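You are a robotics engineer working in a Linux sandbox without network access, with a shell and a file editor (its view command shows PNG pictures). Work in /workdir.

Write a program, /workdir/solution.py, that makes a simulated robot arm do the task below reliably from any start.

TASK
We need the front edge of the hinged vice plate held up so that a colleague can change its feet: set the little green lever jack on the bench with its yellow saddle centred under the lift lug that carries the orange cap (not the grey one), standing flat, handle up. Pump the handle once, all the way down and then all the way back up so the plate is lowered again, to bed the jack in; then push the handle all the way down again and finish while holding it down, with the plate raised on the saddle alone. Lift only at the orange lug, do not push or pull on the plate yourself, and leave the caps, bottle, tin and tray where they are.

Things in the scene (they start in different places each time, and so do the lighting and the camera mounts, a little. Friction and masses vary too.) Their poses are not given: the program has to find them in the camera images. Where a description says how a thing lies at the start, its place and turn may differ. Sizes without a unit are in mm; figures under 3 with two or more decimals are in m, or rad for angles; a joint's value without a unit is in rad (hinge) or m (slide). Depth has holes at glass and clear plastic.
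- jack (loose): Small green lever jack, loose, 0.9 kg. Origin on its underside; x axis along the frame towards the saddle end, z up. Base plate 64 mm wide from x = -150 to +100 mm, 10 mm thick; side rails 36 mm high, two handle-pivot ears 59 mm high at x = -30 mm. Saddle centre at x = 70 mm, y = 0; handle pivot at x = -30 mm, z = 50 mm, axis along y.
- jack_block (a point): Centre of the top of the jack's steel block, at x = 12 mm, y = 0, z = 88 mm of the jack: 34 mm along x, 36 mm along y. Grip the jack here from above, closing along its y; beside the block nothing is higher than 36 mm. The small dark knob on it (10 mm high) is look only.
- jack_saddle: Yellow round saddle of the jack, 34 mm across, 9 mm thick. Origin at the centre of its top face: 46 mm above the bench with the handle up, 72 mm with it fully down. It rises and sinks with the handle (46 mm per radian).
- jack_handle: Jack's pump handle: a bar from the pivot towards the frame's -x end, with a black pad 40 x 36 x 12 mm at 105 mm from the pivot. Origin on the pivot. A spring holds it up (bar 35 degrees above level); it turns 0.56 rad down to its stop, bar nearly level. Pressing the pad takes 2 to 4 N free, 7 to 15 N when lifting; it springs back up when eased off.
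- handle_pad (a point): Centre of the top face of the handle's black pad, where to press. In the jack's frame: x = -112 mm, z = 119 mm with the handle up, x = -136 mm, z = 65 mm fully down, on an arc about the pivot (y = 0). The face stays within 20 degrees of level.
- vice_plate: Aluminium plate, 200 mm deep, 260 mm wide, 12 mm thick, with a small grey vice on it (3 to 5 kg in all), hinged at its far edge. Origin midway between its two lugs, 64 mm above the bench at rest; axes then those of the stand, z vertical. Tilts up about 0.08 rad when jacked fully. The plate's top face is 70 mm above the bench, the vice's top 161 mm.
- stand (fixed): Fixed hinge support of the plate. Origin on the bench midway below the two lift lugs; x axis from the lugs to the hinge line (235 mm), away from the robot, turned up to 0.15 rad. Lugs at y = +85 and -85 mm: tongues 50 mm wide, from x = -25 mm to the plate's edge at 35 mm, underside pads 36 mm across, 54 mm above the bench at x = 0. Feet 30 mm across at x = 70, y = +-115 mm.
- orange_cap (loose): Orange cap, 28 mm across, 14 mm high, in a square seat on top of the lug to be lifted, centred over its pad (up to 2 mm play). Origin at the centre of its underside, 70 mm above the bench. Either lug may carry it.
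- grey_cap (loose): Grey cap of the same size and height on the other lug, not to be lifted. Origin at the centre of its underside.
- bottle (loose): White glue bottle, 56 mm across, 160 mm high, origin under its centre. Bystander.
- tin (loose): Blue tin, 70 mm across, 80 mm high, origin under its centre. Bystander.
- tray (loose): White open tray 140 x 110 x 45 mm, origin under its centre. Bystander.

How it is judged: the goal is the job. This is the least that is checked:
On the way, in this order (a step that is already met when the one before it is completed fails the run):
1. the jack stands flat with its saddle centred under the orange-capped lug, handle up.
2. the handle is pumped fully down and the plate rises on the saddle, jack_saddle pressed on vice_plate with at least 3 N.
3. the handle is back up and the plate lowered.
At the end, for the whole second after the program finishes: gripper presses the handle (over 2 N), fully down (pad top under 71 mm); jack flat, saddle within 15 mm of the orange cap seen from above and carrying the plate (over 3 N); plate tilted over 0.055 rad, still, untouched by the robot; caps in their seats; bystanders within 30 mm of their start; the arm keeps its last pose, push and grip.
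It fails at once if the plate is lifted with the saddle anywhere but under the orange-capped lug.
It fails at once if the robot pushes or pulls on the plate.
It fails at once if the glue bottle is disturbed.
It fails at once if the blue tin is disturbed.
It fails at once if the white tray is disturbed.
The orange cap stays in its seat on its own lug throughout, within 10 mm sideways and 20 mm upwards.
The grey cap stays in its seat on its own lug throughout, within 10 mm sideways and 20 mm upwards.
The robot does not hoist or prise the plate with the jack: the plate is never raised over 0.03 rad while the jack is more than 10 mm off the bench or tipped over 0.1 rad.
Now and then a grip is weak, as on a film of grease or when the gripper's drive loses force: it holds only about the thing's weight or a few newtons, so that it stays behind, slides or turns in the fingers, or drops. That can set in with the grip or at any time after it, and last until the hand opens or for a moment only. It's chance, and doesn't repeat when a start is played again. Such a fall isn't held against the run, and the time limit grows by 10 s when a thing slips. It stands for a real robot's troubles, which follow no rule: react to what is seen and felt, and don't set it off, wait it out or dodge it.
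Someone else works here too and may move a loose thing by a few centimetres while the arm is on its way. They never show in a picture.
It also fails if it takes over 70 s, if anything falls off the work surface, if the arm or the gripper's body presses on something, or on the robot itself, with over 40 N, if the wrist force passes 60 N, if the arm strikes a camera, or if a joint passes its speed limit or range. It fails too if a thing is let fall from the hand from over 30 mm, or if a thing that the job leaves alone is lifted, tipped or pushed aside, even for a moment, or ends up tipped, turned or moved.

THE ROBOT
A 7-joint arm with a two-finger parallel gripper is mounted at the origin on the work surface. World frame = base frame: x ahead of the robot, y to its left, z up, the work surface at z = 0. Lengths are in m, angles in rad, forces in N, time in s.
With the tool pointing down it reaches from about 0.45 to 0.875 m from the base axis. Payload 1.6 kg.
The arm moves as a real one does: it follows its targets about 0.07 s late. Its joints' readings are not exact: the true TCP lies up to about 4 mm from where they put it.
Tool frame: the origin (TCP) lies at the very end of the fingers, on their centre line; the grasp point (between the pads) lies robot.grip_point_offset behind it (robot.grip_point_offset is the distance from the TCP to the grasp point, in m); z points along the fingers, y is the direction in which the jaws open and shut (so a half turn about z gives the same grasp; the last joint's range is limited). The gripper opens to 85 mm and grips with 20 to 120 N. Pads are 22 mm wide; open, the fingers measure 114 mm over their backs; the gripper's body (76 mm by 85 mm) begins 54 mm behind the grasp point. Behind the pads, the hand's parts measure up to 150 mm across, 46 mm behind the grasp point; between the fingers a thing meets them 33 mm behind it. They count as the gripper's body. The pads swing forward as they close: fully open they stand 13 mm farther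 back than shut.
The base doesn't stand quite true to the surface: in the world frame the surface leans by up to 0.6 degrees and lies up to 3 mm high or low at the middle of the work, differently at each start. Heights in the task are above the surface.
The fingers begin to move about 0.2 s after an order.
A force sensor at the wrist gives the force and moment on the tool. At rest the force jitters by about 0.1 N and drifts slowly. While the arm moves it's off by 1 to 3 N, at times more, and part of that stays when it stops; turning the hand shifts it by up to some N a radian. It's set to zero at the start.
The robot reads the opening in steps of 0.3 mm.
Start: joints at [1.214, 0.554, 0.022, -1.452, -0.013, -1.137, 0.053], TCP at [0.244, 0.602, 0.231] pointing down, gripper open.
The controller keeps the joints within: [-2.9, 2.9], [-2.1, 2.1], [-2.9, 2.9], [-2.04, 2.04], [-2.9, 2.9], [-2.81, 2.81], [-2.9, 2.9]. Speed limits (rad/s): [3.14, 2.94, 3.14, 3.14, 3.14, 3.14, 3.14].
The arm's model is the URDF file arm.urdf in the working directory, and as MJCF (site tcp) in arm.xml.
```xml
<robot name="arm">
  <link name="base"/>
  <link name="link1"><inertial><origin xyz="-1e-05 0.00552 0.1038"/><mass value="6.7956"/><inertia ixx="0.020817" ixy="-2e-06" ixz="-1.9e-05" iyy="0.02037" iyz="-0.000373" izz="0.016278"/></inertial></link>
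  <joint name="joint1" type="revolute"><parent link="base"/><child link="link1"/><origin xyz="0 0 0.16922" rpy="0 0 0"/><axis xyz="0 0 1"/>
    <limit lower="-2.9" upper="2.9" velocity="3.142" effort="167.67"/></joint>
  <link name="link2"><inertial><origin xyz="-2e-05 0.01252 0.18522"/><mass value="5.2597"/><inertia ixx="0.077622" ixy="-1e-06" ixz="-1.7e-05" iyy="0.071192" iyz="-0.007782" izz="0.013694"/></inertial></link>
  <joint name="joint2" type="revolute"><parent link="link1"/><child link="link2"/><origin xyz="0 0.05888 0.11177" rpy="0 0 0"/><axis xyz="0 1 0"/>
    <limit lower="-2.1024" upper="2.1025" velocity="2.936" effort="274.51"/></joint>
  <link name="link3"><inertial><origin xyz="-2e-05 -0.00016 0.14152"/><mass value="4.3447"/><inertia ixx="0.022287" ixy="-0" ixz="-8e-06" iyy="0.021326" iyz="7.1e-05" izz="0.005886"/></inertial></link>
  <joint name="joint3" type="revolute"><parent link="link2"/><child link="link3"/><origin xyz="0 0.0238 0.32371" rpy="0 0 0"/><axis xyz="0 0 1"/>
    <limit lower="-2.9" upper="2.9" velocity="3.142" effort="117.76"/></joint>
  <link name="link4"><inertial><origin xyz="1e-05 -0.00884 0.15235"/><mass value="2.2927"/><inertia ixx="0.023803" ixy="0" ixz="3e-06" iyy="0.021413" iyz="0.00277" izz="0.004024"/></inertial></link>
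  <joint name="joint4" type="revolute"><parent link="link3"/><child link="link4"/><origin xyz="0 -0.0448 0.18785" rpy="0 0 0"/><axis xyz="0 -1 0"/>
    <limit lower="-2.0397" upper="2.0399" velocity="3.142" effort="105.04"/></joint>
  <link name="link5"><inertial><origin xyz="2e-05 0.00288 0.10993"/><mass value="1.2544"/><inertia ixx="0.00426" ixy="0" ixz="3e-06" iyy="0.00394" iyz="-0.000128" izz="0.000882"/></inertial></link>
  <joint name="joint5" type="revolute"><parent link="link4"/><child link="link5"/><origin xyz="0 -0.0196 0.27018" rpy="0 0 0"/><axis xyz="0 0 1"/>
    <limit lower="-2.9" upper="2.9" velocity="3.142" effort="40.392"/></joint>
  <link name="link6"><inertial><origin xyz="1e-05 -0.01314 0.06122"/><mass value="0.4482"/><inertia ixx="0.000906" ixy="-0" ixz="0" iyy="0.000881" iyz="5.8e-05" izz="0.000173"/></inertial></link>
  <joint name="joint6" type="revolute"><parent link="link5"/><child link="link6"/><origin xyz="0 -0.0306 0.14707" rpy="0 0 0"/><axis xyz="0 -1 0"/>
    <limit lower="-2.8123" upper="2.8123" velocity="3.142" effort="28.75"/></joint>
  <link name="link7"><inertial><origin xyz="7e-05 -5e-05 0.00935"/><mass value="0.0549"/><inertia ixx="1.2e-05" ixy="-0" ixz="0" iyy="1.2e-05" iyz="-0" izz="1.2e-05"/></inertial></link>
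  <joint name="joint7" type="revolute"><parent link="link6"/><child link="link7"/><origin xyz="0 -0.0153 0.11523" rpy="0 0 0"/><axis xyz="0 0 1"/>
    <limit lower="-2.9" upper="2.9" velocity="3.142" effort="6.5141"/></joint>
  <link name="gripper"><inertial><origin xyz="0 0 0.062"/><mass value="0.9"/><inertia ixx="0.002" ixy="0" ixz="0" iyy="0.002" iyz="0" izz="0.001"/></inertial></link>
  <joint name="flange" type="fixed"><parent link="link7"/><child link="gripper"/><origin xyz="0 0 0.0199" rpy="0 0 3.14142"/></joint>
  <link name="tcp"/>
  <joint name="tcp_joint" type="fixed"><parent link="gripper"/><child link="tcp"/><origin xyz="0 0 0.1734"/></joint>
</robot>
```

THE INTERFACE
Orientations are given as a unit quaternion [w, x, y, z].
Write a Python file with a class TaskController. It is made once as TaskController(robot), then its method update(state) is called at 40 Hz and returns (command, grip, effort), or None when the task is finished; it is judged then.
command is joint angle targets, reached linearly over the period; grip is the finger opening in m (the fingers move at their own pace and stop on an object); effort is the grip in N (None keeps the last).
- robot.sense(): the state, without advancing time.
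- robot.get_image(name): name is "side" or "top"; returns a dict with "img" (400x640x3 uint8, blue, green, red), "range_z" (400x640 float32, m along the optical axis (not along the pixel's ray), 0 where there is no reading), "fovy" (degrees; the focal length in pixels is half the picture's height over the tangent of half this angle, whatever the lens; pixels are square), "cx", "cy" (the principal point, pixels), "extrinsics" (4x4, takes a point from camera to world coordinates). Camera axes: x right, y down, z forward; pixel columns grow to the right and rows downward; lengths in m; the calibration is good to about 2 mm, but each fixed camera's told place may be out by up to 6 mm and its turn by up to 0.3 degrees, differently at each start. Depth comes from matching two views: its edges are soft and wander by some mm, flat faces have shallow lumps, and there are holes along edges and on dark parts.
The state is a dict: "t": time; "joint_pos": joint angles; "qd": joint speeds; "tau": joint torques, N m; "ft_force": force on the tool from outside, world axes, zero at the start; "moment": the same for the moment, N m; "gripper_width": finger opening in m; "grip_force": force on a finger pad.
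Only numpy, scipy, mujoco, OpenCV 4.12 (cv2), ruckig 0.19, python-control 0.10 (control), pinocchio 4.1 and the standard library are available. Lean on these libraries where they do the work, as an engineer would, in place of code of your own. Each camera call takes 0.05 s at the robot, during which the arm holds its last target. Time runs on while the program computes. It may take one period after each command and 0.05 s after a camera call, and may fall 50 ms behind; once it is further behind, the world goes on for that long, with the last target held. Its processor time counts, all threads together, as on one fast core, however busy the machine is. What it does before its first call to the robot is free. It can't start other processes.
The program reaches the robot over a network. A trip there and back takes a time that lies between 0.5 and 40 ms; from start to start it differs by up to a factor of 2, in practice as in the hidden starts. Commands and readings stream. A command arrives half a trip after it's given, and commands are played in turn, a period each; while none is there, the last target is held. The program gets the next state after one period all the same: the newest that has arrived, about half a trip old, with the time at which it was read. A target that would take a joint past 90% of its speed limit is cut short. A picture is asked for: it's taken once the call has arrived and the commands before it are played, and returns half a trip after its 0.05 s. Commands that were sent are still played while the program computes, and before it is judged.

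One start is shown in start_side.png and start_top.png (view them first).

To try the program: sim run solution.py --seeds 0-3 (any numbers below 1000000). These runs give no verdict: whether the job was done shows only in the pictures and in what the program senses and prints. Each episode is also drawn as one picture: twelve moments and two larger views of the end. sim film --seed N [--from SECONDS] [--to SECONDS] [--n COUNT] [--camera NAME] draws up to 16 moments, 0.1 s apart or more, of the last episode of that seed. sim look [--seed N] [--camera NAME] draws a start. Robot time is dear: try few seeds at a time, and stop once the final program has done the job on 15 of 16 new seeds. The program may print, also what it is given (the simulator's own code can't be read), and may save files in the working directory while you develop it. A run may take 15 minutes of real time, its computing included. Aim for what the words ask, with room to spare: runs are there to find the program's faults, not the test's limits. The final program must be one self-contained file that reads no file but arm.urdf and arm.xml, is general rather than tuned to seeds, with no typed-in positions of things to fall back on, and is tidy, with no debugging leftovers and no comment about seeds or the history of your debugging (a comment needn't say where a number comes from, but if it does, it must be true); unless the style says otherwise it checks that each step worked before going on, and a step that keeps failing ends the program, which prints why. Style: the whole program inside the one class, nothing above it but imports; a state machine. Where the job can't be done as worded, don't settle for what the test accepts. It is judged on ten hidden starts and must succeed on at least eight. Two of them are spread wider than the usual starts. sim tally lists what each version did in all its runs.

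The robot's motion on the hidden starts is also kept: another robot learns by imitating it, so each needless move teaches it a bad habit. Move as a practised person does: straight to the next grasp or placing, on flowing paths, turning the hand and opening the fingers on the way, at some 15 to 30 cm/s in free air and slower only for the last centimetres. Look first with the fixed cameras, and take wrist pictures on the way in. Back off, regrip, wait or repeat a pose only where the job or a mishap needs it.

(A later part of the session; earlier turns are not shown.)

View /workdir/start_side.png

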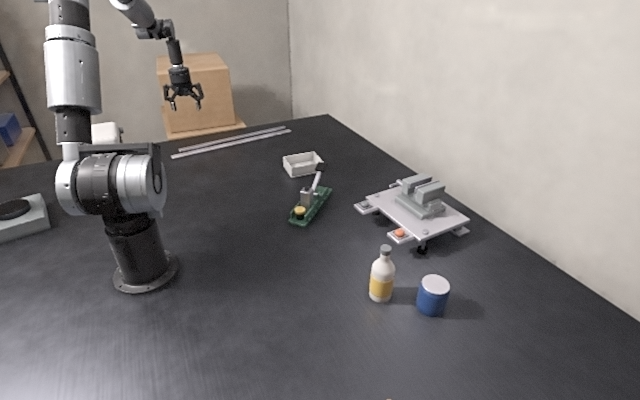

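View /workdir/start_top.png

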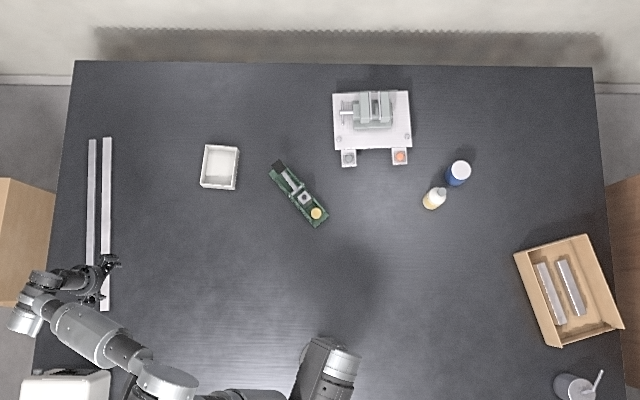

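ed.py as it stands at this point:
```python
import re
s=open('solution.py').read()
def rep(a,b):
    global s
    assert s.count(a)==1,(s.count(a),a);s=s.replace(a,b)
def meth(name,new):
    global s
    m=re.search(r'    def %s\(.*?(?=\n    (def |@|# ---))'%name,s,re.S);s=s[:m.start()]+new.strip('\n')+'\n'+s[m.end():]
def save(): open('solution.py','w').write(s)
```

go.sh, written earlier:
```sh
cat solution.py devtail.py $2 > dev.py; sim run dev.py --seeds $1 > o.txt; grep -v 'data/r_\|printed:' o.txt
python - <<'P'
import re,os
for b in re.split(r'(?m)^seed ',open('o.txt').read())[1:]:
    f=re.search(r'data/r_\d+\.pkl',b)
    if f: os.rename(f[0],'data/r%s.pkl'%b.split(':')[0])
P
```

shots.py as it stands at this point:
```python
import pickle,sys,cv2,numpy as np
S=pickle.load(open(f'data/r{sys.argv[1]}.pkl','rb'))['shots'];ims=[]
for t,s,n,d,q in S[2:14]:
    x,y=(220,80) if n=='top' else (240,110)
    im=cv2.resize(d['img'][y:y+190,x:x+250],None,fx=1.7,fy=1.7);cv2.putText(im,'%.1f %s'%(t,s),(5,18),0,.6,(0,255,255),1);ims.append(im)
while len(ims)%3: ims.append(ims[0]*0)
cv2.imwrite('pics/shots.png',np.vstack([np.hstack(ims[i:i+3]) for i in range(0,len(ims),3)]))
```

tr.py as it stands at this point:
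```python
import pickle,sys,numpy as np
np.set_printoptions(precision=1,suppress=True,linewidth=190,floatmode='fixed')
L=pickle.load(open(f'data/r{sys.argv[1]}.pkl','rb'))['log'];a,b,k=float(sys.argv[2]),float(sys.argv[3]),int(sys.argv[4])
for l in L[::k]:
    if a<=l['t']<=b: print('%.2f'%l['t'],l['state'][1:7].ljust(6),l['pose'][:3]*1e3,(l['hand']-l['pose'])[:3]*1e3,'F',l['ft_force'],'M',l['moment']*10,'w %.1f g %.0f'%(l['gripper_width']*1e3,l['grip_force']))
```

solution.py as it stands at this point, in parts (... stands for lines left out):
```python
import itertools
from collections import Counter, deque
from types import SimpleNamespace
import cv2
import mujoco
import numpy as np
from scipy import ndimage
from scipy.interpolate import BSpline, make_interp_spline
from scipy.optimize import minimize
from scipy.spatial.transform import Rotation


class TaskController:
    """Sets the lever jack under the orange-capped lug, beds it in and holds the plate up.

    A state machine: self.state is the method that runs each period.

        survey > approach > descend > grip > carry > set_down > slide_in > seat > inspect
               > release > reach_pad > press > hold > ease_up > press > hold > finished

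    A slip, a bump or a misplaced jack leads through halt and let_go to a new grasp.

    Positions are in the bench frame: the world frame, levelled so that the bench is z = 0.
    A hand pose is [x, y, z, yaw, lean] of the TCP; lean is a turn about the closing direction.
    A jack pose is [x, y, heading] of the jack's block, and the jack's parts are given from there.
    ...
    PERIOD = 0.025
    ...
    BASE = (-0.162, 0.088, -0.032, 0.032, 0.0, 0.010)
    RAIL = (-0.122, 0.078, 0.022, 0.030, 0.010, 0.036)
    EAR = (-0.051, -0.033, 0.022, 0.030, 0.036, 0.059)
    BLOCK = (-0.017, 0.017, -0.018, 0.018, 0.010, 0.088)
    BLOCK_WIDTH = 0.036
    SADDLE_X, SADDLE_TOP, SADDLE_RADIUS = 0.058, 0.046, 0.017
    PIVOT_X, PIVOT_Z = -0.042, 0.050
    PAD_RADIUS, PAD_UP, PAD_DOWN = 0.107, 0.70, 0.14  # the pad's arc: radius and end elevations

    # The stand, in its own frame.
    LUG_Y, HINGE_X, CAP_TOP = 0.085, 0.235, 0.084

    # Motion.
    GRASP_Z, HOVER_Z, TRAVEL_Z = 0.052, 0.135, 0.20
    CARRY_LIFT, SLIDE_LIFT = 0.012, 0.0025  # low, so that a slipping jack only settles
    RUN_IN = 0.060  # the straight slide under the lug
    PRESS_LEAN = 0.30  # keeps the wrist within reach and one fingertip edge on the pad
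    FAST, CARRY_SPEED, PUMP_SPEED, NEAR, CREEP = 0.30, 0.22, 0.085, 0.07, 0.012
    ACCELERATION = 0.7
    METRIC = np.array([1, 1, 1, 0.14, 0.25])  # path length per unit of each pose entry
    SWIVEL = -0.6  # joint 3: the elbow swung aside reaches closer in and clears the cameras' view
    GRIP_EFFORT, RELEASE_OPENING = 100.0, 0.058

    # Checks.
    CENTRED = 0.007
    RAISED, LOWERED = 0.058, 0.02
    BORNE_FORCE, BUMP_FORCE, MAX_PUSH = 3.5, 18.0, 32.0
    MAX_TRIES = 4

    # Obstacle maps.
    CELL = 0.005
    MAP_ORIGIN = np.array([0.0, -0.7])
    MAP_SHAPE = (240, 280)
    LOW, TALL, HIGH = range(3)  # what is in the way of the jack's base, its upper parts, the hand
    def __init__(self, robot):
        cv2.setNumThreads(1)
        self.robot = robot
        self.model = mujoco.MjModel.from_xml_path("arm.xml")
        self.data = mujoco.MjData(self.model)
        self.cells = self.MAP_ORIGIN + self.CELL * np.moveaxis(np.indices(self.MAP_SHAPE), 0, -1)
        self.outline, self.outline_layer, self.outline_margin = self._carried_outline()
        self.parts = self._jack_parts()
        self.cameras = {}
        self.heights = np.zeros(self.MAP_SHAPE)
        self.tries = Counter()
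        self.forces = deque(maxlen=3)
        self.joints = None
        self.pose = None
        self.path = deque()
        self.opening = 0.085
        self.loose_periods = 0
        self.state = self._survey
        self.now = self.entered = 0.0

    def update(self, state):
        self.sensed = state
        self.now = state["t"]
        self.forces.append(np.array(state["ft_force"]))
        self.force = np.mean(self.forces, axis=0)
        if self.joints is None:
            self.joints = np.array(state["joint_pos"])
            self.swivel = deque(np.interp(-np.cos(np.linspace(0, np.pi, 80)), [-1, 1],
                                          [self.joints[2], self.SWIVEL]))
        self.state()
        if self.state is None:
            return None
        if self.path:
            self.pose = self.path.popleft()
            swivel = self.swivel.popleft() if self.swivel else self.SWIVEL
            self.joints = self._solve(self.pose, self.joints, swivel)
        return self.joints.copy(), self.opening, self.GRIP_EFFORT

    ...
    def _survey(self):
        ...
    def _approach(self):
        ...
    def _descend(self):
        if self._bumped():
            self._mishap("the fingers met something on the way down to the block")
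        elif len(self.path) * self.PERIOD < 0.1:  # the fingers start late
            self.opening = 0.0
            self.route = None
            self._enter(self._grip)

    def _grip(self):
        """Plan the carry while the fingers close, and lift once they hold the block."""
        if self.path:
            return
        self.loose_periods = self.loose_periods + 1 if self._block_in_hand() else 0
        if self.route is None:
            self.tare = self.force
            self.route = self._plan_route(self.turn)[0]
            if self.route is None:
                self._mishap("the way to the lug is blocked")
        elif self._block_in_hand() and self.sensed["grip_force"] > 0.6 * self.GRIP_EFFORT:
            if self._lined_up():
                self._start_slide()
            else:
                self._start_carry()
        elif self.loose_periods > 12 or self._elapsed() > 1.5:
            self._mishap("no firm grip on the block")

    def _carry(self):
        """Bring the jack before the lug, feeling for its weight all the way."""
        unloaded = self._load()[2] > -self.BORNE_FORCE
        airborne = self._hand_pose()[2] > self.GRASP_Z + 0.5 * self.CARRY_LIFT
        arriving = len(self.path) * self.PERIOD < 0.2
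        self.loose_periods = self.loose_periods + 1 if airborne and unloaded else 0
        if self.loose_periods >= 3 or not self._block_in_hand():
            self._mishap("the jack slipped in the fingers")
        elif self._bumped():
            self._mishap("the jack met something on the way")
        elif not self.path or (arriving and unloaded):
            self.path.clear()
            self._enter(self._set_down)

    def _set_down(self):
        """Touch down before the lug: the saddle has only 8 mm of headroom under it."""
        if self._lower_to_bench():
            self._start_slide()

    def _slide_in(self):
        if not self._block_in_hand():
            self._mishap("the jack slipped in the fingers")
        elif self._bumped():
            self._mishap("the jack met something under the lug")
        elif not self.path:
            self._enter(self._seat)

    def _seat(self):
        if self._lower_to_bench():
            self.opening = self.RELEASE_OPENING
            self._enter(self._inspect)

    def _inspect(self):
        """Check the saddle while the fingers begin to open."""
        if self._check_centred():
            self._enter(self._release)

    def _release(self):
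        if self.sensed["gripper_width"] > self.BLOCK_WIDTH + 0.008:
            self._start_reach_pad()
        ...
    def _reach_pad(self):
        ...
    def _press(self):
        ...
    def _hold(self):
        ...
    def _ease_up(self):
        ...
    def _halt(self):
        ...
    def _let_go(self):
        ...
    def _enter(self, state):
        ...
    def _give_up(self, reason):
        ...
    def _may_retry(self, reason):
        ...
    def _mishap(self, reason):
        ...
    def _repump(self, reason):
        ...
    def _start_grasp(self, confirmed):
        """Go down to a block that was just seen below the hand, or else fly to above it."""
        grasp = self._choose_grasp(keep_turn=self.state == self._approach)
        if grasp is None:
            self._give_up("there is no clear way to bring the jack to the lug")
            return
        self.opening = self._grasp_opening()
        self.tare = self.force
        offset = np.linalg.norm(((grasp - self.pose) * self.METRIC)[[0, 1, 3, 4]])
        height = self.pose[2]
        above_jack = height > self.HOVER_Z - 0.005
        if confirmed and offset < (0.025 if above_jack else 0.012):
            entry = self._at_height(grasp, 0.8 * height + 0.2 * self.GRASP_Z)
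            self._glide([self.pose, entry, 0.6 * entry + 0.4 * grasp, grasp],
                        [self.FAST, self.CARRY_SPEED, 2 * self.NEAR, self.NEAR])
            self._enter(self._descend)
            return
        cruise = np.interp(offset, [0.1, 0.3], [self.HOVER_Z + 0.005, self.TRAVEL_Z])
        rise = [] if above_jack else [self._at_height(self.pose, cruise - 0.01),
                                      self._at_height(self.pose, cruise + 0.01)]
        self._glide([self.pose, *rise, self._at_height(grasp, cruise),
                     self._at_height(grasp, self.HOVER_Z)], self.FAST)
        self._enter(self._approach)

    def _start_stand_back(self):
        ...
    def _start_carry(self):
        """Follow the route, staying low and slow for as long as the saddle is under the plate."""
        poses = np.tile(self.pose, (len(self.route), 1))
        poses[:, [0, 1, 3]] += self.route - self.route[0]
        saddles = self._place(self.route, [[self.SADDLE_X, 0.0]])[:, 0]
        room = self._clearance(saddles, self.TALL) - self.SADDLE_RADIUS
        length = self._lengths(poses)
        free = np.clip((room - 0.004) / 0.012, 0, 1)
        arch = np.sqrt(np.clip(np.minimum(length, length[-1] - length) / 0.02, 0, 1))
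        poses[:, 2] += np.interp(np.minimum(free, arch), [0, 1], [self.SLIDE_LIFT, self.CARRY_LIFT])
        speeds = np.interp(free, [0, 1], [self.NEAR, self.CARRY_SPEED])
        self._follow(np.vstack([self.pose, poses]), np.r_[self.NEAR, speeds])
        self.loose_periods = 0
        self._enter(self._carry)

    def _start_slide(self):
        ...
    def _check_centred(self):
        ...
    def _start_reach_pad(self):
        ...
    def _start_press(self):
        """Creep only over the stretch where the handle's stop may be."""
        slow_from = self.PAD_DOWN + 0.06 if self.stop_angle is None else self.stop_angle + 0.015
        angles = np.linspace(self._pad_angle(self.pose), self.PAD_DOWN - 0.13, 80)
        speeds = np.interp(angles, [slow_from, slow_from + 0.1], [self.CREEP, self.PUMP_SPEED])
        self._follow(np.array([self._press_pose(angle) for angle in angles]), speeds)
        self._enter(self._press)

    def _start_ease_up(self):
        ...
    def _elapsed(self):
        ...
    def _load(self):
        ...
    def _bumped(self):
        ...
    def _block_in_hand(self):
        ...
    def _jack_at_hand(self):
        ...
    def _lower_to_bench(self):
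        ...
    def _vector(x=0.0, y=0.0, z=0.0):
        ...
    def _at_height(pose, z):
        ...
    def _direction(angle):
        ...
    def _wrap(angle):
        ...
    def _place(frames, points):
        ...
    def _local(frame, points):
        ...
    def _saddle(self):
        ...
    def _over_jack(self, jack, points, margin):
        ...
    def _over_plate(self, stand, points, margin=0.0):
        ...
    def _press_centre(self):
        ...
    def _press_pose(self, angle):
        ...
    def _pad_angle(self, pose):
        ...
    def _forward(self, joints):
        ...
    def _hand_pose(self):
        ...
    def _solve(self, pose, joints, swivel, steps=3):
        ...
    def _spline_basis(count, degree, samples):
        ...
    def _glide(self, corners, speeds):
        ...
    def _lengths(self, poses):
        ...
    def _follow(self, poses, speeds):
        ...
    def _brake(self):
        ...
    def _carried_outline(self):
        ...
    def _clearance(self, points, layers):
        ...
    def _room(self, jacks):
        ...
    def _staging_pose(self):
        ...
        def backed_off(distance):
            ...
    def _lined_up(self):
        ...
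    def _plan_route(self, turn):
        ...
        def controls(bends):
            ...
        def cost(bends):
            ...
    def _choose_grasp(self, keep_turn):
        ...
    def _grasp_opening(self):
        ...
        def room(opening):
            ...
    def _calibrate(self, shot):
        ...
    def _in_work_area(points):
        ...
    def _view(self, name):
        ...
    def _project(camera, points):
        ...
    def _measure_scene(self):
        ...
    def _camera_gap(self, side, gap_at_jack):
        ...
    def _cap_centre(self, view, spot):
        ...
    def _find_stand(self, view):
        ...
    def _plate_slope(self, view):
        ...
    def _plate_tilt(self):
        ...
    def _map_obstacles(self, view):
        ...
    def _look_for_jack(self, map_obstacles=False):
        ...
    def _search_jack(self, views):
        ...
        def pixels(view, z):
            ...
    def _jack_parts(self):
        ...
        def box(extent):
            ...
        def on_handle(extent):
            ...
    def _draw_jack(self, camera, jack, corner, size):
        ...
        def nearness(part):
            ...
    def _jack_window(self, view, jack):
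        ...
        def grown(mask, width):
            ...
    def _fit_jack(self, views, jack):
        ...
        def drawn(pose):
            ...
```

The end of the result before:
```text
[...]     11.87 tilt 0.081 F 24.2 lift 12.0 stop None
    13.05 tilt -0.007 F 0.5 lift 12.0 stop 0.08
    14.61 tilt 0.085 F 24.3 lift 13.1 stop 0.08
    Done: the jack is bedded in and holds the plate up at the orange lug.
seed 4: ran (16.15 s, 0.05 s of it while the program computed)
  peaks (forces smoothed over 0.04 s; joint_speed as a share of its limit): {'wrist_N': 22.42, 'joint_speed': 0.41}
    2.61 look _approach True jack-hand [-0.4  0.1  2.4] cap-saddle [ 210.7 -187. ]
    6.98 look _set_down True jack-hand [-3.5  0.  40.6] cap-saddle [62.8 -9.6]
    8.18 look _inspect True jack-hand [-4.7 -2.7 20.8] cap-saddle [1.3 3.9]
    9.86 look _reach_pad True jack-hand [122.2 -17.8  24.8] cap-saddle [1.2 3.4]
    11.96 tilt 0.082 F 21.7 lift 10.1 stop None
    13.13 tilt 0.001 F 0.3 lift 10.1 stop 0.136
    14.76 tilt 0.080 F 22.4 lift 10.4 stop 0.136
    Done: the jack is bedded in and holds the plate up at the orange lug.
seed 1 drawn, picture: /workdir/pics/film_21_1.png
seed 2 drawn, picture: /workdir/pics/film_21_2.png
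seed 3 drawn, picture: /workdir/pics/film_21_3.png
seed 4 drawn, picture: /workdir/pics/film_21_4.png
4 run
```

```bash
cd /workdir; sed -i "s/,'F',l\['ft_force'\]/,'dyaw %.0f'%(np.sin(l['hand'][3]-l['pose'][3])*1e3),'F',l['ft_force']/" tr.py; python tr.py 1 5.5 7.7 4; echo; python tr.py 2 6.1 6.9 2; echo; python tr.py 3 9.7 12 5;  python tr.py 3 3.9 6.6 5; python - <<'E'
import pickle,numpy as np,cv2
np.set_printoptions(precision=0,suppress=True,linewidth=150)
L=pickle.load(open('data/r1.pkl','rb'))['log']
for l in L[::8]:
    if 4<l['t']<7.6: print('%.2f'%l['t'],l['cmd']*1e3,(l['joint_pos']-l['cmd'])*1e3)
ims=[]
for i in(1,2,3,4):
    S=pickle.load(open(f'data/r{i}.pkl','rb'))['shots']
    for st in('_set_down','_hold'):
        d=[x for x in S if x[1]==st and x[2]=='side'][-1][3]['img'][160:290,250:440].astype('f4');ims.append(cv2.resize((d*85/np.median(d)).clip(0,255).astype('u1'),None,fx=3,fy=3,interpolation=2))
cv2.imwrite('pics/shots.png',np.vstack([np.hstack(ims[i:i+2]) for i in range(0,6,2)]))
E
```

View /workdir/pics/shots.png

```text
5.58 carry  [551.8  32.6  64.0] [-3.6 14.7  0.2] dyaw 160 F [ 0.1  3.3 -6.8] M [-0.7  0.0  0.0] w 34.4 g 107
5.67 carry  [554.4  21.3  64.0] [-3.8 14.7  0.2] dyaw 160 F [-0.9  3.1 -6.8] M [-0.9  0.2  0.0] w 34.4 g 107
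5.78 carry  [557.5  10.1  64.0] [-4.1 14.7  0.3] dyaw 160 F [-1.3  3.8 -6.7] M [-1.2  0.5  0.1] w 34.4 g 107
5.88 carry  [561.3  -1.1  64.0] [-5.0 14.6  0.3] dyaw 159 F [-1.1  2.9 -6.1] M [-1.3  0.9  0.2] w 34.4 g 107
5.97 carry  [565.8 -12.2  64.0] [-6.0 14.4  0.4] dyaw 158 F [-2.5  2.3 -6.8] M [-1.4  1.1  0.2] w 34.4 g 107
6.08 carry  [570.6 -22.6  63.7] [-6.5 13.7  0.7] dyaw 151 F [-0.1  1.4 -4.9] M [-1.5  1.3  0.2] w 34.4 g 107
6.17 carry  [574.4 -30.1  60.4] [-5.3 10.2  3.9] dyaw 114 F [-0.8  2.4 -5.3] M [-1.8  2.1  0.2] w 34.4 g 108
6.28 set_do [575.5 -32.4  58.1] [-1.1 -2.4  0.9] dyaw 0 F [-0.3  1.5 -0.3] M [-4.1  9.3  1.5] w 34.4 g 108
6.55 slide_ [576.4 -32.6  59.1] [-1.8 -1.4 -0.5] dyaw -0 F [0.2 0.5 3.8] M [-6.8 16.2  3.6] w 34.4 g 109
6.65 slide_ [581.0 -33.8  60.7] [-6.0  1.1 -2.5] dyaw -2 F [-1.9  1.1  0.1] M [-5.2 15.7  1.5] w 34.4 g 108
6.75 slide_ [589.2 -36.0  61.4] [-10.3   4.5  -1.1] dyaw -1 F [-2.2  3.5 -3.9] M [-0.6  8.6 -0.9] w 34.4 g 108
6.85 slide_ [599.9 -38.2  61.4] [-11.3   5.1   0.8] dyaw 0 F [-0.9  3.9 -7.4] M [ 0.5  0.8 -0.7] w 34.4 g 108
6.95 slide_ [611.8 -38.9  61.4] [-13.1   2.6   0.5] dyaw 0 F [-2.5  3.1 -6.7] M [-0.0  1.7 -0.7] w 34.4 g 107
7.05 slide_ [622.8 -37.6  61.4] [-12.9  -0.6  -0.2] dyaw -1 F [-0.5  2.7 -6.3] M [-0.5  3.9 -0.6] w 34.4 g 107
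7.15 slide_ [631.1 -35.9  61.0] [-9.8 -1.6 -0.3] dyaw -1 F [-1.1  4.1 -4.7] M [-0.6  5.0 -0.4] w 34.4 g 108
7.25 slide_ [635.2 -35.1  60.0] [-5.1 -0.6  0.3] dyaw 0 F [-0.7  2.6 -4.2] M [-0.5  6.3 -0.4] w 34.4 g 108
7.35 slide_ [635.6 -35.0  59.7] [-0.7  0.5 -0.1] dyaw 2 F [-1.3  2.7 -2.0] M [-0.6  9.6 -0.4] w 34.4 g 108
7.62 releas [635.6 -35.0  59.7] [-0.3  0.4 -0.6] dyaw 1 F [-2.3  3.6 -0.8] M [ 1.0  9.7 -0.9] w 35.0 g 69

6.14 carry  [ 461.5 -142.2   63.9] [-0.5 24.9  1.3] dyaw 19 F [-1.5 -0.1 -8.9] M [-1.0 -2.6 -0.1] w 34.4 g 105
6.19 carry  [ 461.4 -151.4   63.1] [-0.7 23.2  2.1] dyaw 17 F [-1.2 -0.2 -8.7] M [-1.1 -2.5 -0.1] w 34.4 g 105
6.24 carry  [ 461.4 -158.7   61.4] [-0.7 19.9  3.7] dyaw 14 F [-1.6 -1.2 -8.4] M [-1.5 -2.5 -0.1] w 34.4 g 105
6.29 carry  [ 461.4 -164.0   59.0] [-0.8 15.0  5.7] dyaw 11 F [-0.4 -1.5 -8.4] M [-2.6 -2.5  0.1] w 34.4 g 105
6.34 carry  [ 461.4 -167.3   56.8] [-0.9  9.8  6.8] dyaw 7 F [-0.9 -0.4 -8.3] M [-3.4 -2.6  0.1] w 34.4 g 105
6.39 carry  [ 461.4 -169.1   55.3] [-0.9  5.4  6.2] dyaw 3 F [-1.1 -1.6 -9.5] M [-3.4 -2.7  0.1] w 34.4 g 105
6.44 carry  [ 461.4 -169.9   54.7] [-1.2  2.3  4.1] dyaw -0 F [-0.3 -1.3 -8.5] M [-3.4 -2.8  0.1] w 34.4 g 105
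6.49 carry  [ 461.4 -170.1   54.5] [-1.4  0.7  1.8] dyaw -2 F [ 1.0 -1.8 -8.7] M [-1.6 -4.3 -0.5] w 34.4 g 105
6.54 set_do [ 461.4 -170.1   54.5] [-0.3 -0.1  1.5] dyaw 1 F [-5.4  3.2 26.9] M [ 7.4  3.9 -1.4] w 34.4 g 110
6.74 halt   [ 461.4 -170.1   54.7] [-0.3 -0.1  1.4] dyaw 1 F [-4.7  0.8 16.4] M [ 3.1  4.0 -0.6] w 34.4 g 108
6.79 halt   [ 461.4 -170.1   54.7] [-0.3 -0.1  1.4] dyaw 1 F [-4.7  0.8 16.4] M [ 3.0  4.1 -0.5] w 34.4 g 108
6.84 let_go [ 461.4 -170.1   54.7] [-0.3 -0.1  1.4] dyaw 1 F [-4.8  0.8 16.4] M [ 3.0  4.1 -0.6] w 34.4 g 108
6.89 let_go [ 461.4 -170.1   54.7] [-0.3 -0.1  1.4] dyaw 1 F [-4.6  0.8 16.5] M [ 3.0  4.1 -0.5] w 34.4 g 108

9.72 press  [487.4 -15.1 124.5] [ 5.9 -0.3  5.5] dyaw -0 F [ 0.5 -0.8  0.2] M [-0.0 -2.1 -0.0] w 0.0 g 0
9.84 press  [480.7 -15.1 116.3] [ 6.6 -0.2  8.1] dyaw -0 F [ 0.1 -1.1 -0.0] M [-0.0 -1.9 -0.1] w 0.0 g 0
9.97 press  [474.9 -15.1 107.4] [ 5.9 -0.0  9.5] dyaw -0 F [ 1.2 -1.0  1.5] M [ 0.5 -2.5 -0.2] w 0.0 g 1
10.09 press  [470.0 -15.1  98.0] [4.8 0.1 9.8] dyaw 0 F [0.2 0.1 3.2] M [ 0.7  0.0 -0.2] w -0.0 g 2
10.22 press  [466.0 -15.1  88.1] [ 3.7  0.2 10.3] dyaw 1 F [-0.3  0.3 12.7] M [ 1.9  5.1 -0.5] w -0.0 g 6
10.34 press  [463.5 -15.1  79.8] [1.9 0.3 9.0] dyaw 0 F [-1.5  0.5 12.4] M [ 2.5  6.7 -0.8] w -0.0 g 6
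10.47 press  [462.6 -15.1  75.8] [-0.1  0.3  4.5] dyaw 0 F [-1.9  1.0 11.3] M [ 2.9  6.6 -0.8] w -0.0 g 6
10.59 press  [462.2 -15.1  73.9] [-0.8  0.4  2.1] dyaw 0 F [-2.0  0.6 11.3] M [ 2.3  7.2 -0.6] w -0.0 g 6
10.72 press  [461.9 -15.1  72.4] [-1.0  0.4  1.8] dyaw 1 F [-2.0  0.3 11.2] M [ 1.7  7.9 -0.5] w -0.0 g 6
10.84 press  [461.6 -15.1  70.9] [-1.0  0.4  2.0] dyaw 1 F [-2.5  0.4 11.4] M [ 1.4  8.5 -0.5] w -0.0 g 6
10.97 press  [461.4 -15.1  69.4] [-1.1  0.4  2.0] dyaw 1 F [-2.6  0.3 11.7] M [ 1.4  8.6 -0.4] w -0.0 g 6
11.09 press  [461.2 -15.1  68.0] [-1.2  0.5  2.0] dyaw 1 F [-2.8  0.2 11.4] M [ 1.4  8.8 -0.4] w -0.0 g 6
11.22 press  [461.0 -15.1  66.5] [-1.2  0.5  2.0] dyaw 1 F [-2.9  0.2 11.9] M [ 1.3  9.0 -0.4] w -0.0 g 6
11.34 press  [460.8 -15.1  65.0] [-1.3  0.5  2.0] dyaw 1 F [-3.0  0.0 11.6] M [ 1.3  9.3 -0.5] w -0.0 g 6
11.47 press  [460.6 -15.1  63.5] [-1.4  0.5  2.0] dyaw 1 F [-3.4  0.1 11.5] M [ 1.1  9.5 -0.3] w -0.0 g 6
11.59 press  [460.5 -15.1  62.0] [-1.5  0.5  2.0] dyaw 1 F [-3.3 -0.0 11.6] M [ 0.9  9.7 -0.3] w -0.0 g 6
11.72 press  [460.4 -15.1  60.5] [-1.6  0.5  2.1] dyaw 1 F [-3.1  0.2 16.3] M [ 0.9 11.7 -0.3] w -0.0 g 8
11.84 hold   [460.4 -15.1  60.5] [-1.6  0.5  1.4] dyaw 2 F [-2.7  0.2 24.1] M [ 0.9 14.8 -0.4] w -0.0 g 12
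3.98 descen [596.1 120.3  52.1] [-0.4  1.1  3.0] dyaw 1 F [ 0.4 -0.9  0.0] M [ 0.0  0.0 -0.0] w 72.0 g 0
4.11 grip   [596.1 120.3  52.0] [-0.5  0.3 -0.9] dyaw 0 F [ 0.0 -0.4 -0.2] M [-0.0  0.1 -0.0] w 72.0 g 0
4.23 grip   [596.1 120.3  52.0] [-0.3 -0.1 -0.7] dyaw 0 F [ 0.2 -0.3 -0.2] M [0.1 0.1 0.0] w 70.5 g 0
4.36 grip   [596.1 120.3  52.0] [-0.1 -0.0 -0.3] dyaw 0 F [ 0.0 -0.6 -0.1] M [-0.0  0.0 -0.0] w 52.9 g 0
4.48 grip   [596.1 120.3  52.1] [0.1 0.2 0.2] dyaw -2 F [-1.8  1.6 16.3] M [ 9.8  7.6 -1.0] w 34.7 g 96
4.61 carry  [595.4 118.9  54.1] [ 0.8  1.4 -1.6] dyaw 3 F [-0.1 -0.0 -0.8] M [ 3.1  2.1 -0.4] w 34.7 g 99
4.73 carry  [592.0 112.1  54.5] [ 3.0  7.0 -1.5] dyaw 18 F [ 1.0  0.7 -9.1] M [ 2.0 -3.0  0.0] w 34.7 g 100
4.86 carry  [588.4 104.7  54.5] [ 2.7  7.5 -0.8] dyaw 20 F [ 0.2  0.4 -9.7] M [ 0.9 -2.0  0.0] w 34.7 g 100
4.98 carry  [584.9  97.1  55.8] [ 2.9  7.1 -1.6] dyaw 21 F [ 0.1 -0.2 -9.2] M [ 0.9 -2.1 -0.0] w 34.7 g 100
5.11 carry  [580.5  87.3  62.6] [ 3.7  9.6 -7.2] dyaw 26 F [  0.9  -0.8 -10.2] M [ 1.7 -2.7 -0.0] w 34.7 g 100
5.23 carry  [574.4  72.5  64.0] [ 5.5 14.6 -2.1] dyaw 42 F [-0.1 -1.7 -7.9] M [ 1.3 -1.8 -0.0] w 34.7 g 100
5.36 carry  [565.8  50.1  64.0] [ 9.0 22.4  1.2] dyaw 65 F [ 2.1  1.2 -7.4] M [ 2.5 -3.3 -0.1] w 34.7 g 100
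5.48 carry  [558.6  25.6  64.0] [ 6.3 23.2  0.1] dyaw 71 F [-0.5  0.1 -9.0] M [ 0.5 -1.5 -0.0] w 34.7 g 100
5.61 carry  [557.6   2.8  63.7] [ 0.0 20.8  0.4] dyaw 62 F [ 0.1 -0.8 -8.5] M [ 0.3 -1.1 -0.0] w 34.7 g 100
5.73 carry  [561.0 -12.7  59.5] [-4.4 12.7  4.9] dyaw 39 F [-1.1 -1.1 -7.7] M [-1.0 -1.6 -0.1] w 34.7 g 100
5.86 carry  [562.6 -18.0  55.0] [-2.1  1.7  6.3] dyaw 9 F [ 0.4 -2.0 -8.3] M [-2.0 -2.9 -0.0] w 34.7 g 100
5.98 carry  [562.8 -18.4  54.5] [-0.8 -2.2  0.4] dyaw -3 F [ 0.0 -1.0 -9.6] M [-0.8 -2.6 -0.0] w 34.7 g 100
6.11 set_do [562.8 -18.4  53.0] [-0.9 -1.2  0.3] dyaw -3 F [ 0.2 -0.7 -8.6] M [-0.2 -2.3  0.0] w 34.7 g 100
6.23 set_do [562.8 -18.4  51.5] [-0.1 -0.5  1.7] dyaw -1 F [-0.1 -0.5 -8.6] M [ 0.3 -2.4 -0.0] w 34.7 g 100
6.36 set_do [562.8 -18.4  50.0] [ 0.1 -0.1  2.0] dyaw -0 F [ 0.4 -0.5 -0.8] M [ 0.5  1.5 -0.1] w 34.7 g 101
4.17 [  700.   825.  -600. -1728.   624.  -800.   688.] [-0.  1.  0. -0.  0.  0. -0.]
4.38 [  700.   825.  -600. -1728.   624.  -800.   688.] [-0. -0. -0. -0.  0. -1. -0.]
4.58 [  696.   813.  -603. -1725.   613.  -811.   733.] [  4.  10.   3.  -3.  11.  10. -41.]
4.78 [  664.   807.  -606. -1724.   606.  -818.   922.] [  25.    2.    3.   -3.    4.    3. -124.]
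4.97 [  621.   808.  -606. -1722.   606.  -819.  1148.] [  27.   -2.    1.   -4.    3.    2. -136.]
5.17 [  578.   810.  -606. -1718.   605.  -821.  1374.] [  27.   -3.    1.   -5.    3.    2. -136.]
5.38 [  535.   813.  -606. -1712.   605.  -824.  1602.] [  27.   -4.    1.   -6.    2.    3. -137.]
5.58 [  492.   817.  -606. -1703.   604.  -828.  1831.] [  27.   -5.    1.   -8.    2.    4. -138.]
5.78 [  449.   824.  -606. -1690.   603.  -835.  2060.] [  27.   -6.    1.  -11.    2.    6. -139.]
5.97 [  405.   834.  -606. -1667.   601.  -847.  2291.] [  28.   -9.    0.  -17.    2.    9. -139.]
6.17 [  366.   850.  -603. -1644.   604.  -854.  2478.] [ 22. -13.  -3. -15.  -1.   3. -99.]
6.55 [  360.   854.  -600. -1639.   603.  -854.  2502.] [ 0.  1. -3. -3.  1.  1. -3.]
6.75 [  347.   867.  -600. -1602.   597.  -875.  2509.] [ 11. -12.   0. -29.   6.  14.  -3.]
6.95 [  331.   896.  -599. -1537.   595.  -909.  2522.] [ 10. -20.   1. -40.   3.  22.  -9.]
7.15 [  325.   922.  -600. -1482.   594.  -937.  2541.] [  2. -13.   1. -29.   1.  16. -10.]
7.35 [  324.   930.  -600. -1469.   596.  -942.  2545.] [ 0. -1.  1. -2. -1.  1. -0.]
```

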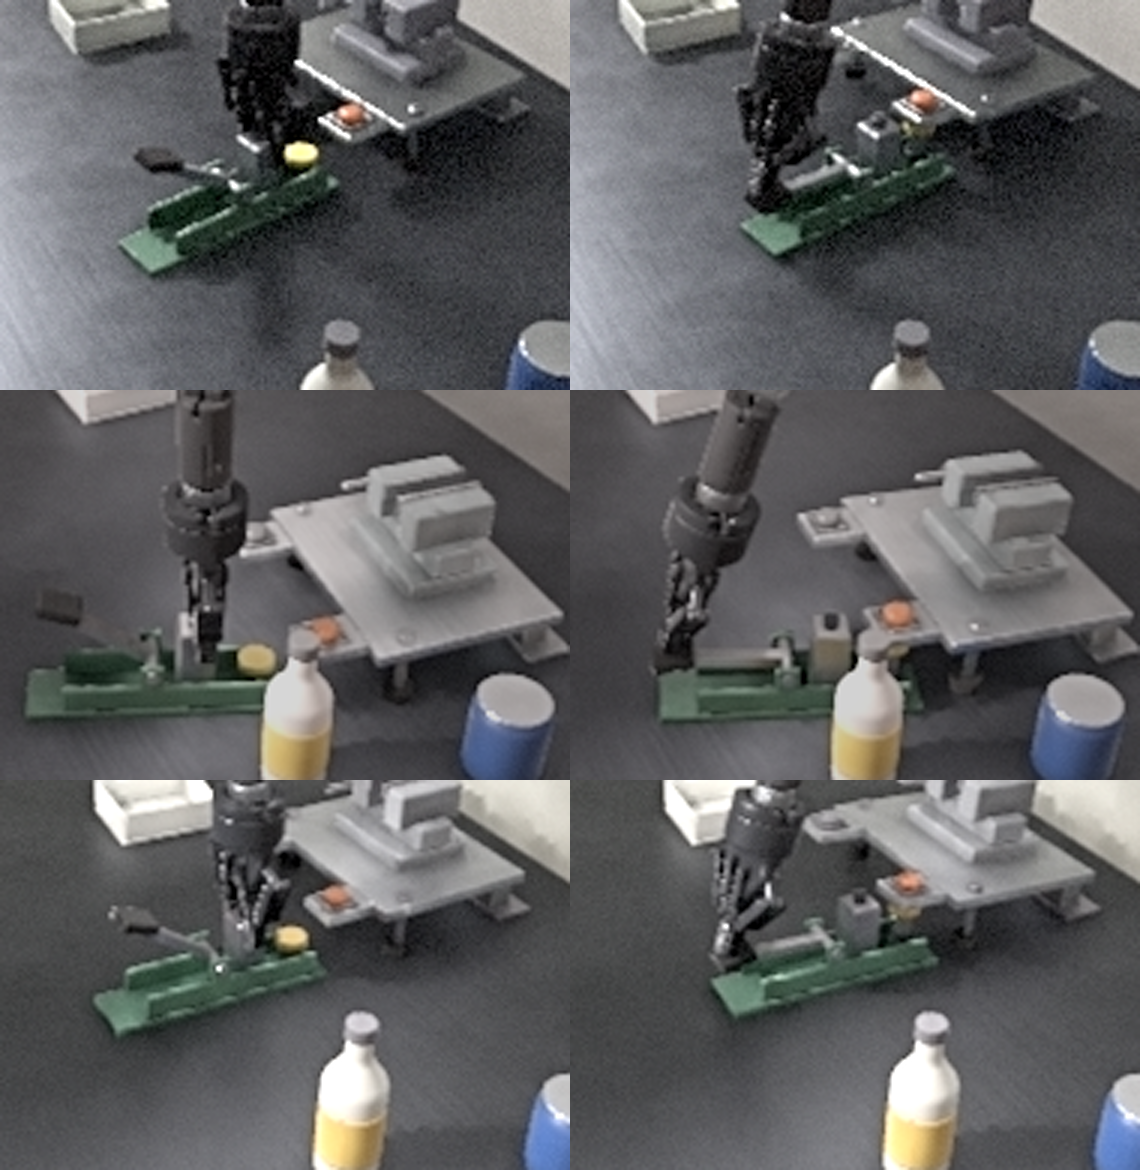

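```bash
cd /workdir; cat > e2.py <<'E'
from ed import *
meth('_carry','''
    def _carry(self):
        """Bring the jack before the lug, feeling for its weight all the way."""
        unloaded = self._load()[2] > -self.BORNE_FORCE
        airborne = self._hand_pose()[2] > self.GRASP_Z + self.LANDING_LIFT + 0.002
        self.loose_periods = self.loose_periods + 1 if airborne and unloaded else 0
        if self.loose_periods >= 3 or not self._block_in_hand():
            self._mishap("the jack slipped in the fingers")
        elif self._bumped(self.MAX_PUSH):
            self._mishap("the jack met something on the way")
        elif not self.path:
            self.effort = self.EASY_GRIP
            self._enter(self._set_down)
''')
meth('_set_down','''
    def _set_down(self):
        """Let the jack settle flat in an easy grip: its saddle has only 8 mm of room under the lug."""
        if self._lower_to_bench(self.BORNE_FORCE):
            self.effort = self.FIRM_GRIP
            self._enter(self._aim)

    def _aim(self):
        """Slide in by the gap seen between saddle and cap, in which the cameras' offsets cancel."""
        if not self._look_for_jack() or not self._jack_at_hand():
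            self._mishap("the jack shifted in the fingers")
            return
        self.sensed = self.robot.sense()
        start = self._at_height(self.pose, self._hand_pose()[2] + self.SLIDE_LIFT)
        shift = self._vector(*(self.cap - self._saddle()))
        ahead = self._vector(*self._direction(self.jack[2]))
        self._glide([self.pose, start, start + shift - 0.5 * (shift @ ahead) * ahead, start + shift,
                     start + shift - self._vector(z=0.3 * self.SLIDE_LIFT)],
                    [self.CREEP, self.NEAR, 2 * self.NEAR, self.NEAR, self.CREEP])
        self._enter(self._slide_in)
''')
meth('_start_slide','@@@');rep('@@@\n\n','')
rep("                self._start_slide()\n","                self._enter(self._aim)\n")
rep("        if self._lower_to_bench():\n","        if self._lower_to_bench(-self.BORNE_FORCE):\n")
meth('_lower_to_bench','''
    def _lower_to_bench(self, load):
        """Creep down; true once the bench has brought the upward load on the hand to `load`."""
        if not self._block_in_hand() or self.pose[2] < self.GRASP_Z - 0.012:
            self._mishap("the jack did not land squarely")
            return False
        landed = self._load()[2] > load
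        height = self._hand_pose()[2] - 0.001 if landed else self.pose[2] - self.CREEP * self.PERIOD
        self.path.append(self._at_height(self.pose, height))
        return landed
''')
meth('_bumped','''
    def _bumped(self, vertical_limit):
        load = self._load()
        return np.linalg.norm(load[:2]) > self.BUMP_FORCE or abs(load[2]) > vertical_limit
''')
rep("        if self._bumped():\n","        if self._bumped(self.BUMP_FORCE):\n")
rep("elif self._bumped():","elif self._bumped(self.MAX_PUSH):")
rep("3.5, 18.0, 32.0","3.5, 15.0, 32.0")
rep("    GRIP_EFFORT, RELEASE_OPENING = 100.0, 0.058","    FIRM_GRIP, EASY_GRIP, RELEASE_OPENING = 100.0, 30.0, 0.058")
rep("self.opening, self.GRIP_EFFORT","self.opening, self.effort")
rep("0.6 * self.GRIP_EFFORT","0.6 * self.FIRM_GRIP")
rep("        self.opening = 0.085\n","        self.opening, self.effort = 0.085, self.FIRM_GRIP\n")
rep("        self.opening = self._grasp_opening()","        self.opening, self.effort = self._grasp_opening(), self.FIRM_GRIP")
rep("CARRY_LIFT, SLIDE_LIFT = 0.012, 0.0025  # low, so that a slipping jack only settles","CARRY_LIFT, LANDING_LIFT, SLIDE_LIFT = 0.014, 0.007, 0.0025  # low: a slipping jack only settles")
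rep('''        arch = np.sqrt(np.clip(np.minimum(length, length[-1] - length) / 0.02, 0, 1))
        poses[:, 2] += np.interp(np.minimum(free, arch), [0, 1], [self.SLIDE_LIFT, self.CARRY_LIFT])
''','''        rising = np.interp(np.minimum(free, np.sqrt(length / 0.02)), [0, 1], [self.SLIDE_LIFT, self.CARRY_LIFT])
        sinking = np.interp(np.sqrt((length[-1] - length) / 0.02), [0, 1], [self.LANDING_LIFT, self.CARRY_LIFT])
        poses[:, 2] += np.minimum(rising, sinking)
''')
rep("0.085, 0.07, 0.012","0.085, 0.07, 0.014")
rep("self.PAD_DOWN + 0.06 if self.stop_angle is None else self.stop_angle + 0.015","self.PAD_DOWN + 0.05 if self.stop_angle is None else self.stop_angle + 0.02")
rep("self.PAD_DOWN - 0.13","self.PAD_DOWN - 0.16")
rep("(0.025 if above_jack else 0.012)","(0.06 if above_jack else 0.012)")
rep('''            entry = self._at_height(grasp, 0.8 * height + 0.2 * self.GRASP_Z)
            self._glide([self.pose, entry, 0.6 * entry + 0.4 * grasp, grasp],''','''            entry = self._at_height(grasp, np.interp(offset, [0.0, 0.02], [0.8 * height + 0.2 * grasp[2], height]))
            self._glide([self.pose, entry, 0.6 * entry + 0.4 * grasp, grasp],''')
rep("set_down > slide_in > seat > inspect\n               > release","set_down > aim > slide_in > seat\n               > inspect > release")
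save()
E
python e2.py; cat > land.py <<'E'
import pickle,sys,numpy as np
for i in sys.argv[1:]:
    L=pickle.load(open(f'data/r{i}.pkl','rb'))['log']
    c=[l for l in L if l['state']=='_carry'][-8:];F0=np.mean([l['ft_force'] for l in c],0);M0=np.mean([l['moment'] for l in c],0)
    o=[]
    for st in('_set_down','_seat'):
        l=[l for l in L if l['state']==st][-1];F=l['ft_force']-F0;M=l['moment']-M0-np.cross([0,0,-.225],F)
        o.append('%s z %.1f F %.1f cop %.0f'%(st,l['hand'][2]*1e3-52,F[2],-M[1]/F[2]*1e3))
    sl=[l for l in L if l['state']=='_slide_in']
    print(i,*o,'slide z %.1f minF %.1f'%(max(l['hand'][2] for l in sl)*1e3-52,min(l['ft_force'][2]-F0[2] for l in sl)))
E
bash go.sh 1-2; bash go.sh 4-6; python land.py 1 2 4 5 6; python tr.py 1 6.2 8.6 3
```

```text
seed 1: ran (15.9 s, 0.06 s of it while the program computed)
  peaks (forces smoothed over 0.04 s; joint_speed as a share of its limit): {'wrist_N': 25.34, 'joint_speed': 0.37}
    2.87 look _approach True jack-hand [  0.1  -0.3 -11.6] cap-saddle [ 204.3 -210.1]
    6.68 look _aim True jack-hand [ 2.1  1.9 20.5] cap-saddle [57.6  4.1]
    7.73 look _inspect True jack-hand [  0.2  -1.  -12.9] cap-saddle [1.6 4.7]
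    9.40 look _reach_pad True jack-hand [123.5  14.8  11.9] cap-saddle [3.1 2.6]
    11.62 tilt 0.079 F 24.6 lift 11.9 stop None
    12.83 tilt -0.002 F 0.9 lift 11.9 stop 0.105
    14.50 tilt 0.082 F 25.2 lift 13.0 stop 0.105
    Done: the jack is bedded in and holds the plate up at the orange lug.
seed 2: ran (16.17 s)
  peaks (forces smoothed over 0.04 s; joint_speed as a share of its limit): {'wrist_N': 26.49, 'joint_speed': 0.19}; upsets: ['jack was moved 19 mm at 2.3 s']
    2.84 look _approach True jack-hand [16.2 -8.7  2.6] cap-saddle [-107.4 -315.5]
    7.12 look _aim True jack-hand [ 2.3  3.4 22. ] cap-saddle [ 52.3 -28.5]
    8.49 look _inspect True jack-hand [ 1.5  2.9 15. ] cap-saddle [0.9 0.9]
    10.17 look _reach_pad True jack-hand [117.2 -45.   28.8] cap-saddle [-0.  -1.9]
    12.09 tilt 0.087 F 26.6 lift 12.0 stop None
    13.27 tilt 0.006 F 0.7 lift 12.0 stop 0.121
    14.78 tilt 0.083 F 26.1 lift 12.5 stop 0.121
    Done: the jack is bedded in and holds the plate up at the orange lug.
seed 1 drawn, picture: /workdir/pics/film_23_1.png
seed 2 drawn, picture: /workdir/pics/film_23_2.png
2 run
seed 4: ran (16.47 s, 0.05 s of it while the program computed)
  peaks (forces smoothed over 0.04 s; joint_speed as a share of its limit): {'wrist_N': 26.32, 'joint_speed': 0.41}
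    2.61 look _approach True jack-hand [-0.4  0.1  2.4] cap-saddle [ 210.7 -187. ]
    7.33 look _aim True jack-hand [-3.6 -1.2 36.5] cap-saddle [62.9 -8.1]
    8.71 look _inspect True jack-hand [-3.7 -2.5 26.1] cap-saddle [0.2 1.9]
    10.38 look _reach_pad True jack-hand [122.3 -18.2  24. ] cap-saddle [0.5 2.5]
    12.31 tilt 0.082 F 23.7 lift 10.2 stop None
    13.48 tilt 0.003 F 1.4 lift 10.2 stop 0.135
    15.08 tilt 0.084 F 24.4 lift 12.5 stop 0.135
    Done: the jack is bedded in and holds the plate up at the orange lug.
seed 5: ran (15.89 s)
  peaks (forces smoothed over 0.04 s; joint_speed as a share of its limit): {'wrist_N': 26.46, 'joint_speed': 0.47}
    3.02 look _approach True jack-hand [-2.1 -0.9 28.7] cap-saddle [139.   58.1]
    6.54 look _aim True jack-hand [ -1.4  -2.7 -25.3] cap-saddle [61.4  1.8]
    7.96 look _inspect True jack-hand [ -1.5  -4.6 -39. ] cap-saddle [0.2 2.6]
    9.64 look _reach_pad True jack-hand [121.6 -11.2 -48.3] cap-saddle [3.2 4.7]
    11.81 tilt 0.082 F 25.7 lift 9.8 stop None
    12.99 tilt -0.001 F -0.2 lift 9.8 stop 0.094
    14.49 tilt 0.080 F 24.3 lift 10.4 stop 0.094
    Done: the jack is bedded in and holds the plate up at the orange lug.
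seed 6: ran (15.79 s)
  peaks (forces smoothed over 0.04 s; joint_speed as a share of its limit): {'wrist_N': 22.12, 'joint_speed': 0.53}
    2.46 look _approach True jack-hand [-0.7 -0.7 -3.3] cap-saddle [223.7 -83.3]
    6.75 look _aim True jack-hand [ 3.3 -5.1 16.5] cap-saddle [56.7  4.2]
    8.02 look _inspect True jack-hand [ 4.3 -6.9  1. ] cap-saddle [-1.   2.7]
    9.68 look _reach_pad True jack-hand [126.8  -6.6   8.4] cap-saddle [-0.1  2. ]
    11.62 tilt 0.069 F 21.2 lift 10.1 stop None
    12.79 tilt -0.004 F 1.1 lift 10.1 stop 0.135
    14.42 tilt 0.072 F 22.3 lift 11.8 stop 0.135
    Done: the jack is bedded in and holds the plate up at the orange lug.
seed 4 drawn, picture: /workdir/pics/film_26_4.png
seed 5 drawn, picture: /workdir/pics/film_26_5.png
seed 6 drawn, picture: /workdir/pics/film_26_6.png
3 run
1 _set_down z 6.9 F 9.9 cop -160 _seat z 6.6 F 4.1 cop -190 slide z 8.7 minF -0.6
2 _set_down z 1.5 F 28.5 cop 12 _seat z 1.2 F 26.2 cop 6 slide z 4.5 minF -0.9
4 _set_down z 0.7 F 31.5 cop -31 _seat z 1.0 F 5.9 cop -150 slide z 3.1 minF -0.4
5 _set_down z 0.6 F 18.2 cop -16 _seat z 0.5 F 15.2 cop -24 slide z 4.1 minF -1.2
6 _set_down z 0.4 F 14.6 cop -146 _seat z 0.9 F 6.3 cop -139 slide z 2.3 minF 0.4
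6.23 carry  [575.5 -32.2  61.7] [-4.2  7.5  4.2] dyaw 88 F [-1.0  4.1 -8.1] M [ 0.4 -2.5 -0.7] w 34.4 g 109
6.31 carry  [576.4 -34.0  59.7] [-2.5  2.9  4.7] dyaw 49 F [ 0.3  2.2 -8.9] M [-0.5 -3.4 -0.5] w 34.4 g 109
6.38 carry  [576.7 -34.6  59.1] [-1.8 -0.2  2.8] dyaw 20 F [-0.2  2.0 -4.9] M [-1.9  3.5  0.7] w 34.4 g 109
6.46 set_do [576.7 -34.6  58.6] [-1.5 -1.6  1.5] dyaw 5 F [ 0.3  1.0 -0.8] M [-3.8 10.1  2.1] w 34.4 g 109
6.53 set_do [576.7 -34.6  57.6] [-1.2 -1.6  2.1] dyaw 1 F [-0.6  0.9  0.5] M [-4.1 13.5  2.5] w 34.4 g 110
6.61 set_do [576.7 -34.6  56.5] [-1.0 -0.8  2.8] dyaw 0 F [-0.3  1.1  1.9] M [-4.3 14.7  3.0] w 34.4 g 110
6.68 aim    [576.7 -34.6  57.9] [-0.1 -0.2 -0.3] dyaw -0 F [-0.9  0.4  5.3] M [-4.8 16.4  3.0] w 34.4 g 110
6.93 slide_ [577.6 -34.6  58.6] [-1.0 -0.2 -1.0] dyaw -0 F [-0.6  0.7  1.6] M [-4.9 14.7  3.1] w 34.4 g 110
7.01 slide_ [581.1 -34.6  59.5] [-4.4 -0.0 -1.8] dyaw -1 F [-1.4  1.0  0.5] M [-3.9 15.0  2.3] w 34.4 g 110
7.08 slide_ [587.0 -34.6  60.0] [-9.2  0.9 -1.5] dyaw -2 F [-3.1  2.7 -2.5] M [-1.3 12.5 -0.1] w 34.4 g 109
7.16 slide_ [594.7 -34.5  60.1] [-11.5   1.6  -0.1] dyaw -1 F [-2.5  4.5 -4.9] M [-0.1  6.2 -0.7] w 34.4 g 109
7.23 slide_ [603.4 -34.2  60.1] [-12.4   1.3   0.6] dyaw -0 F [-1.2  2.5 -6.7] M [ 0.5  3.3 -0.5] w 34.4 g 109
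7.31 slide_ [612.4 -33.4  60.1] [-13.2   0.3   0.4] dyaw -0 F [-1.8  2.0 -5.6] M [ 0.3  4.1 -0.5] w 34.4 g 109
7.38 slide_ [620.6 -32.4  60.1] [-12.9  -0.5  -0.2] dyaw -0 F [-2.0  2.4 -4.7] M [ 0.2  5.9 -0.4] w 34.4 g 109
7.46 slide_ [627.5 -31.5  60.0] [-11.0  -0.8  -0.4] dyaw -0 F [-0.5  2.6 -3.1] M [ 0.2  6.9 -0.3] w 34.4 g 109
7.53 slide_ [632.2 -30.8  59.8] [-8.1 -0.5 -0.4] dyaw 0 F [-1.0  2.5 -3.6] M [ 0.3  7.6 -0.4] w 34.4 g 109
7.61 slide_ [634.2 -30.5  59.4] [-4.1  0.1 -0.4] dyaw 1 F [-0.9  2.8 -3.5] M [ 0.4  8.3 -0.4] w 34.4 g 109
7.68 slide_ [634.4 -30.5  59.4] [-0.8  0.6 -0.6] dyaw 1 F [-0.6  2.2 -1.9] M [ 0.4  9.7 -0.4] w 34.4 g 109
7.92 releas [634.4 -30.5  57.6] [0.1 0.6 0.5] dyaw 1 F [-0.8  3.1 -0.2] M [ 1.1 12.2 -1.0] w 34.4 g 110
8.00 releas [634.4 -30.5  57.6] [1.1 0.4 0.6] dyaw 1 F [-0.2  3.1  0.7] M [ 0.2 -0.4 -0.4] w 41.6 g 0
8.07 reach_ [634.4 -30.5  58.3] [ 1.3  0.1 -0.1] dyaw 1 F [-0.7  3.1  0.1] M [ 0.3  0.1 -0.5] w 52.6 g 0
8.15 reach_ [634.4 -30.5  61.6] [ 1.3 -0.1 -3.2] dyaw 1 F [-0.1  2.8  0.3] M [ 0.2 -0.1 -0.5] w 58.1 g 0
8.22 reach_ [634.4 -30.5  68.8] [  0.8  -0.2 -10.1] dyaw -0 F [-0.4  3.0 -0.6] M [ 0.1 -0.1 -0.5] w 58.1 g 0
8.30 reach_ [634.4 -30.5  79.9] [ -0.7  -0.3 -18.1] dyaw -2 F [-1.2  3.8 -0.3] M [ 0.2 -0.0 -0.5] w 58.1 g 0
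8.38 reach_ [634.4 -30.5  94.9] [ -1.2  -0.8 -24.6] dyaw -2 F [-0.4  2.8  0.5] M [ 0.2  0.0 -0.5] w 58.1 g 0
8.45 reach_ [634.3 -30.5 111.1] [ -0.7  -0.9 -27.1] dyaw -2 F [ 0.6  2.8 -1.2] M [ 0.1 -0.0 -0.5] w 58.1 g 0
8.53 reach_ [632.4 -30.7 124.5] [  2.0  -0.6 -22.9] dyaw -2 F [-0.9  3.0 -0.5] M [ 0.3 -0.1 -0.5] w 58.1 g 0
8.60 reach_ [625.3 -31.6 134.4] [  9.3  -0.6 -15.9] dyaw -3 F [-0.6  4.2 -0.3] M [ 0.2 -0.3 -0.5] w 58.1 g 0
```

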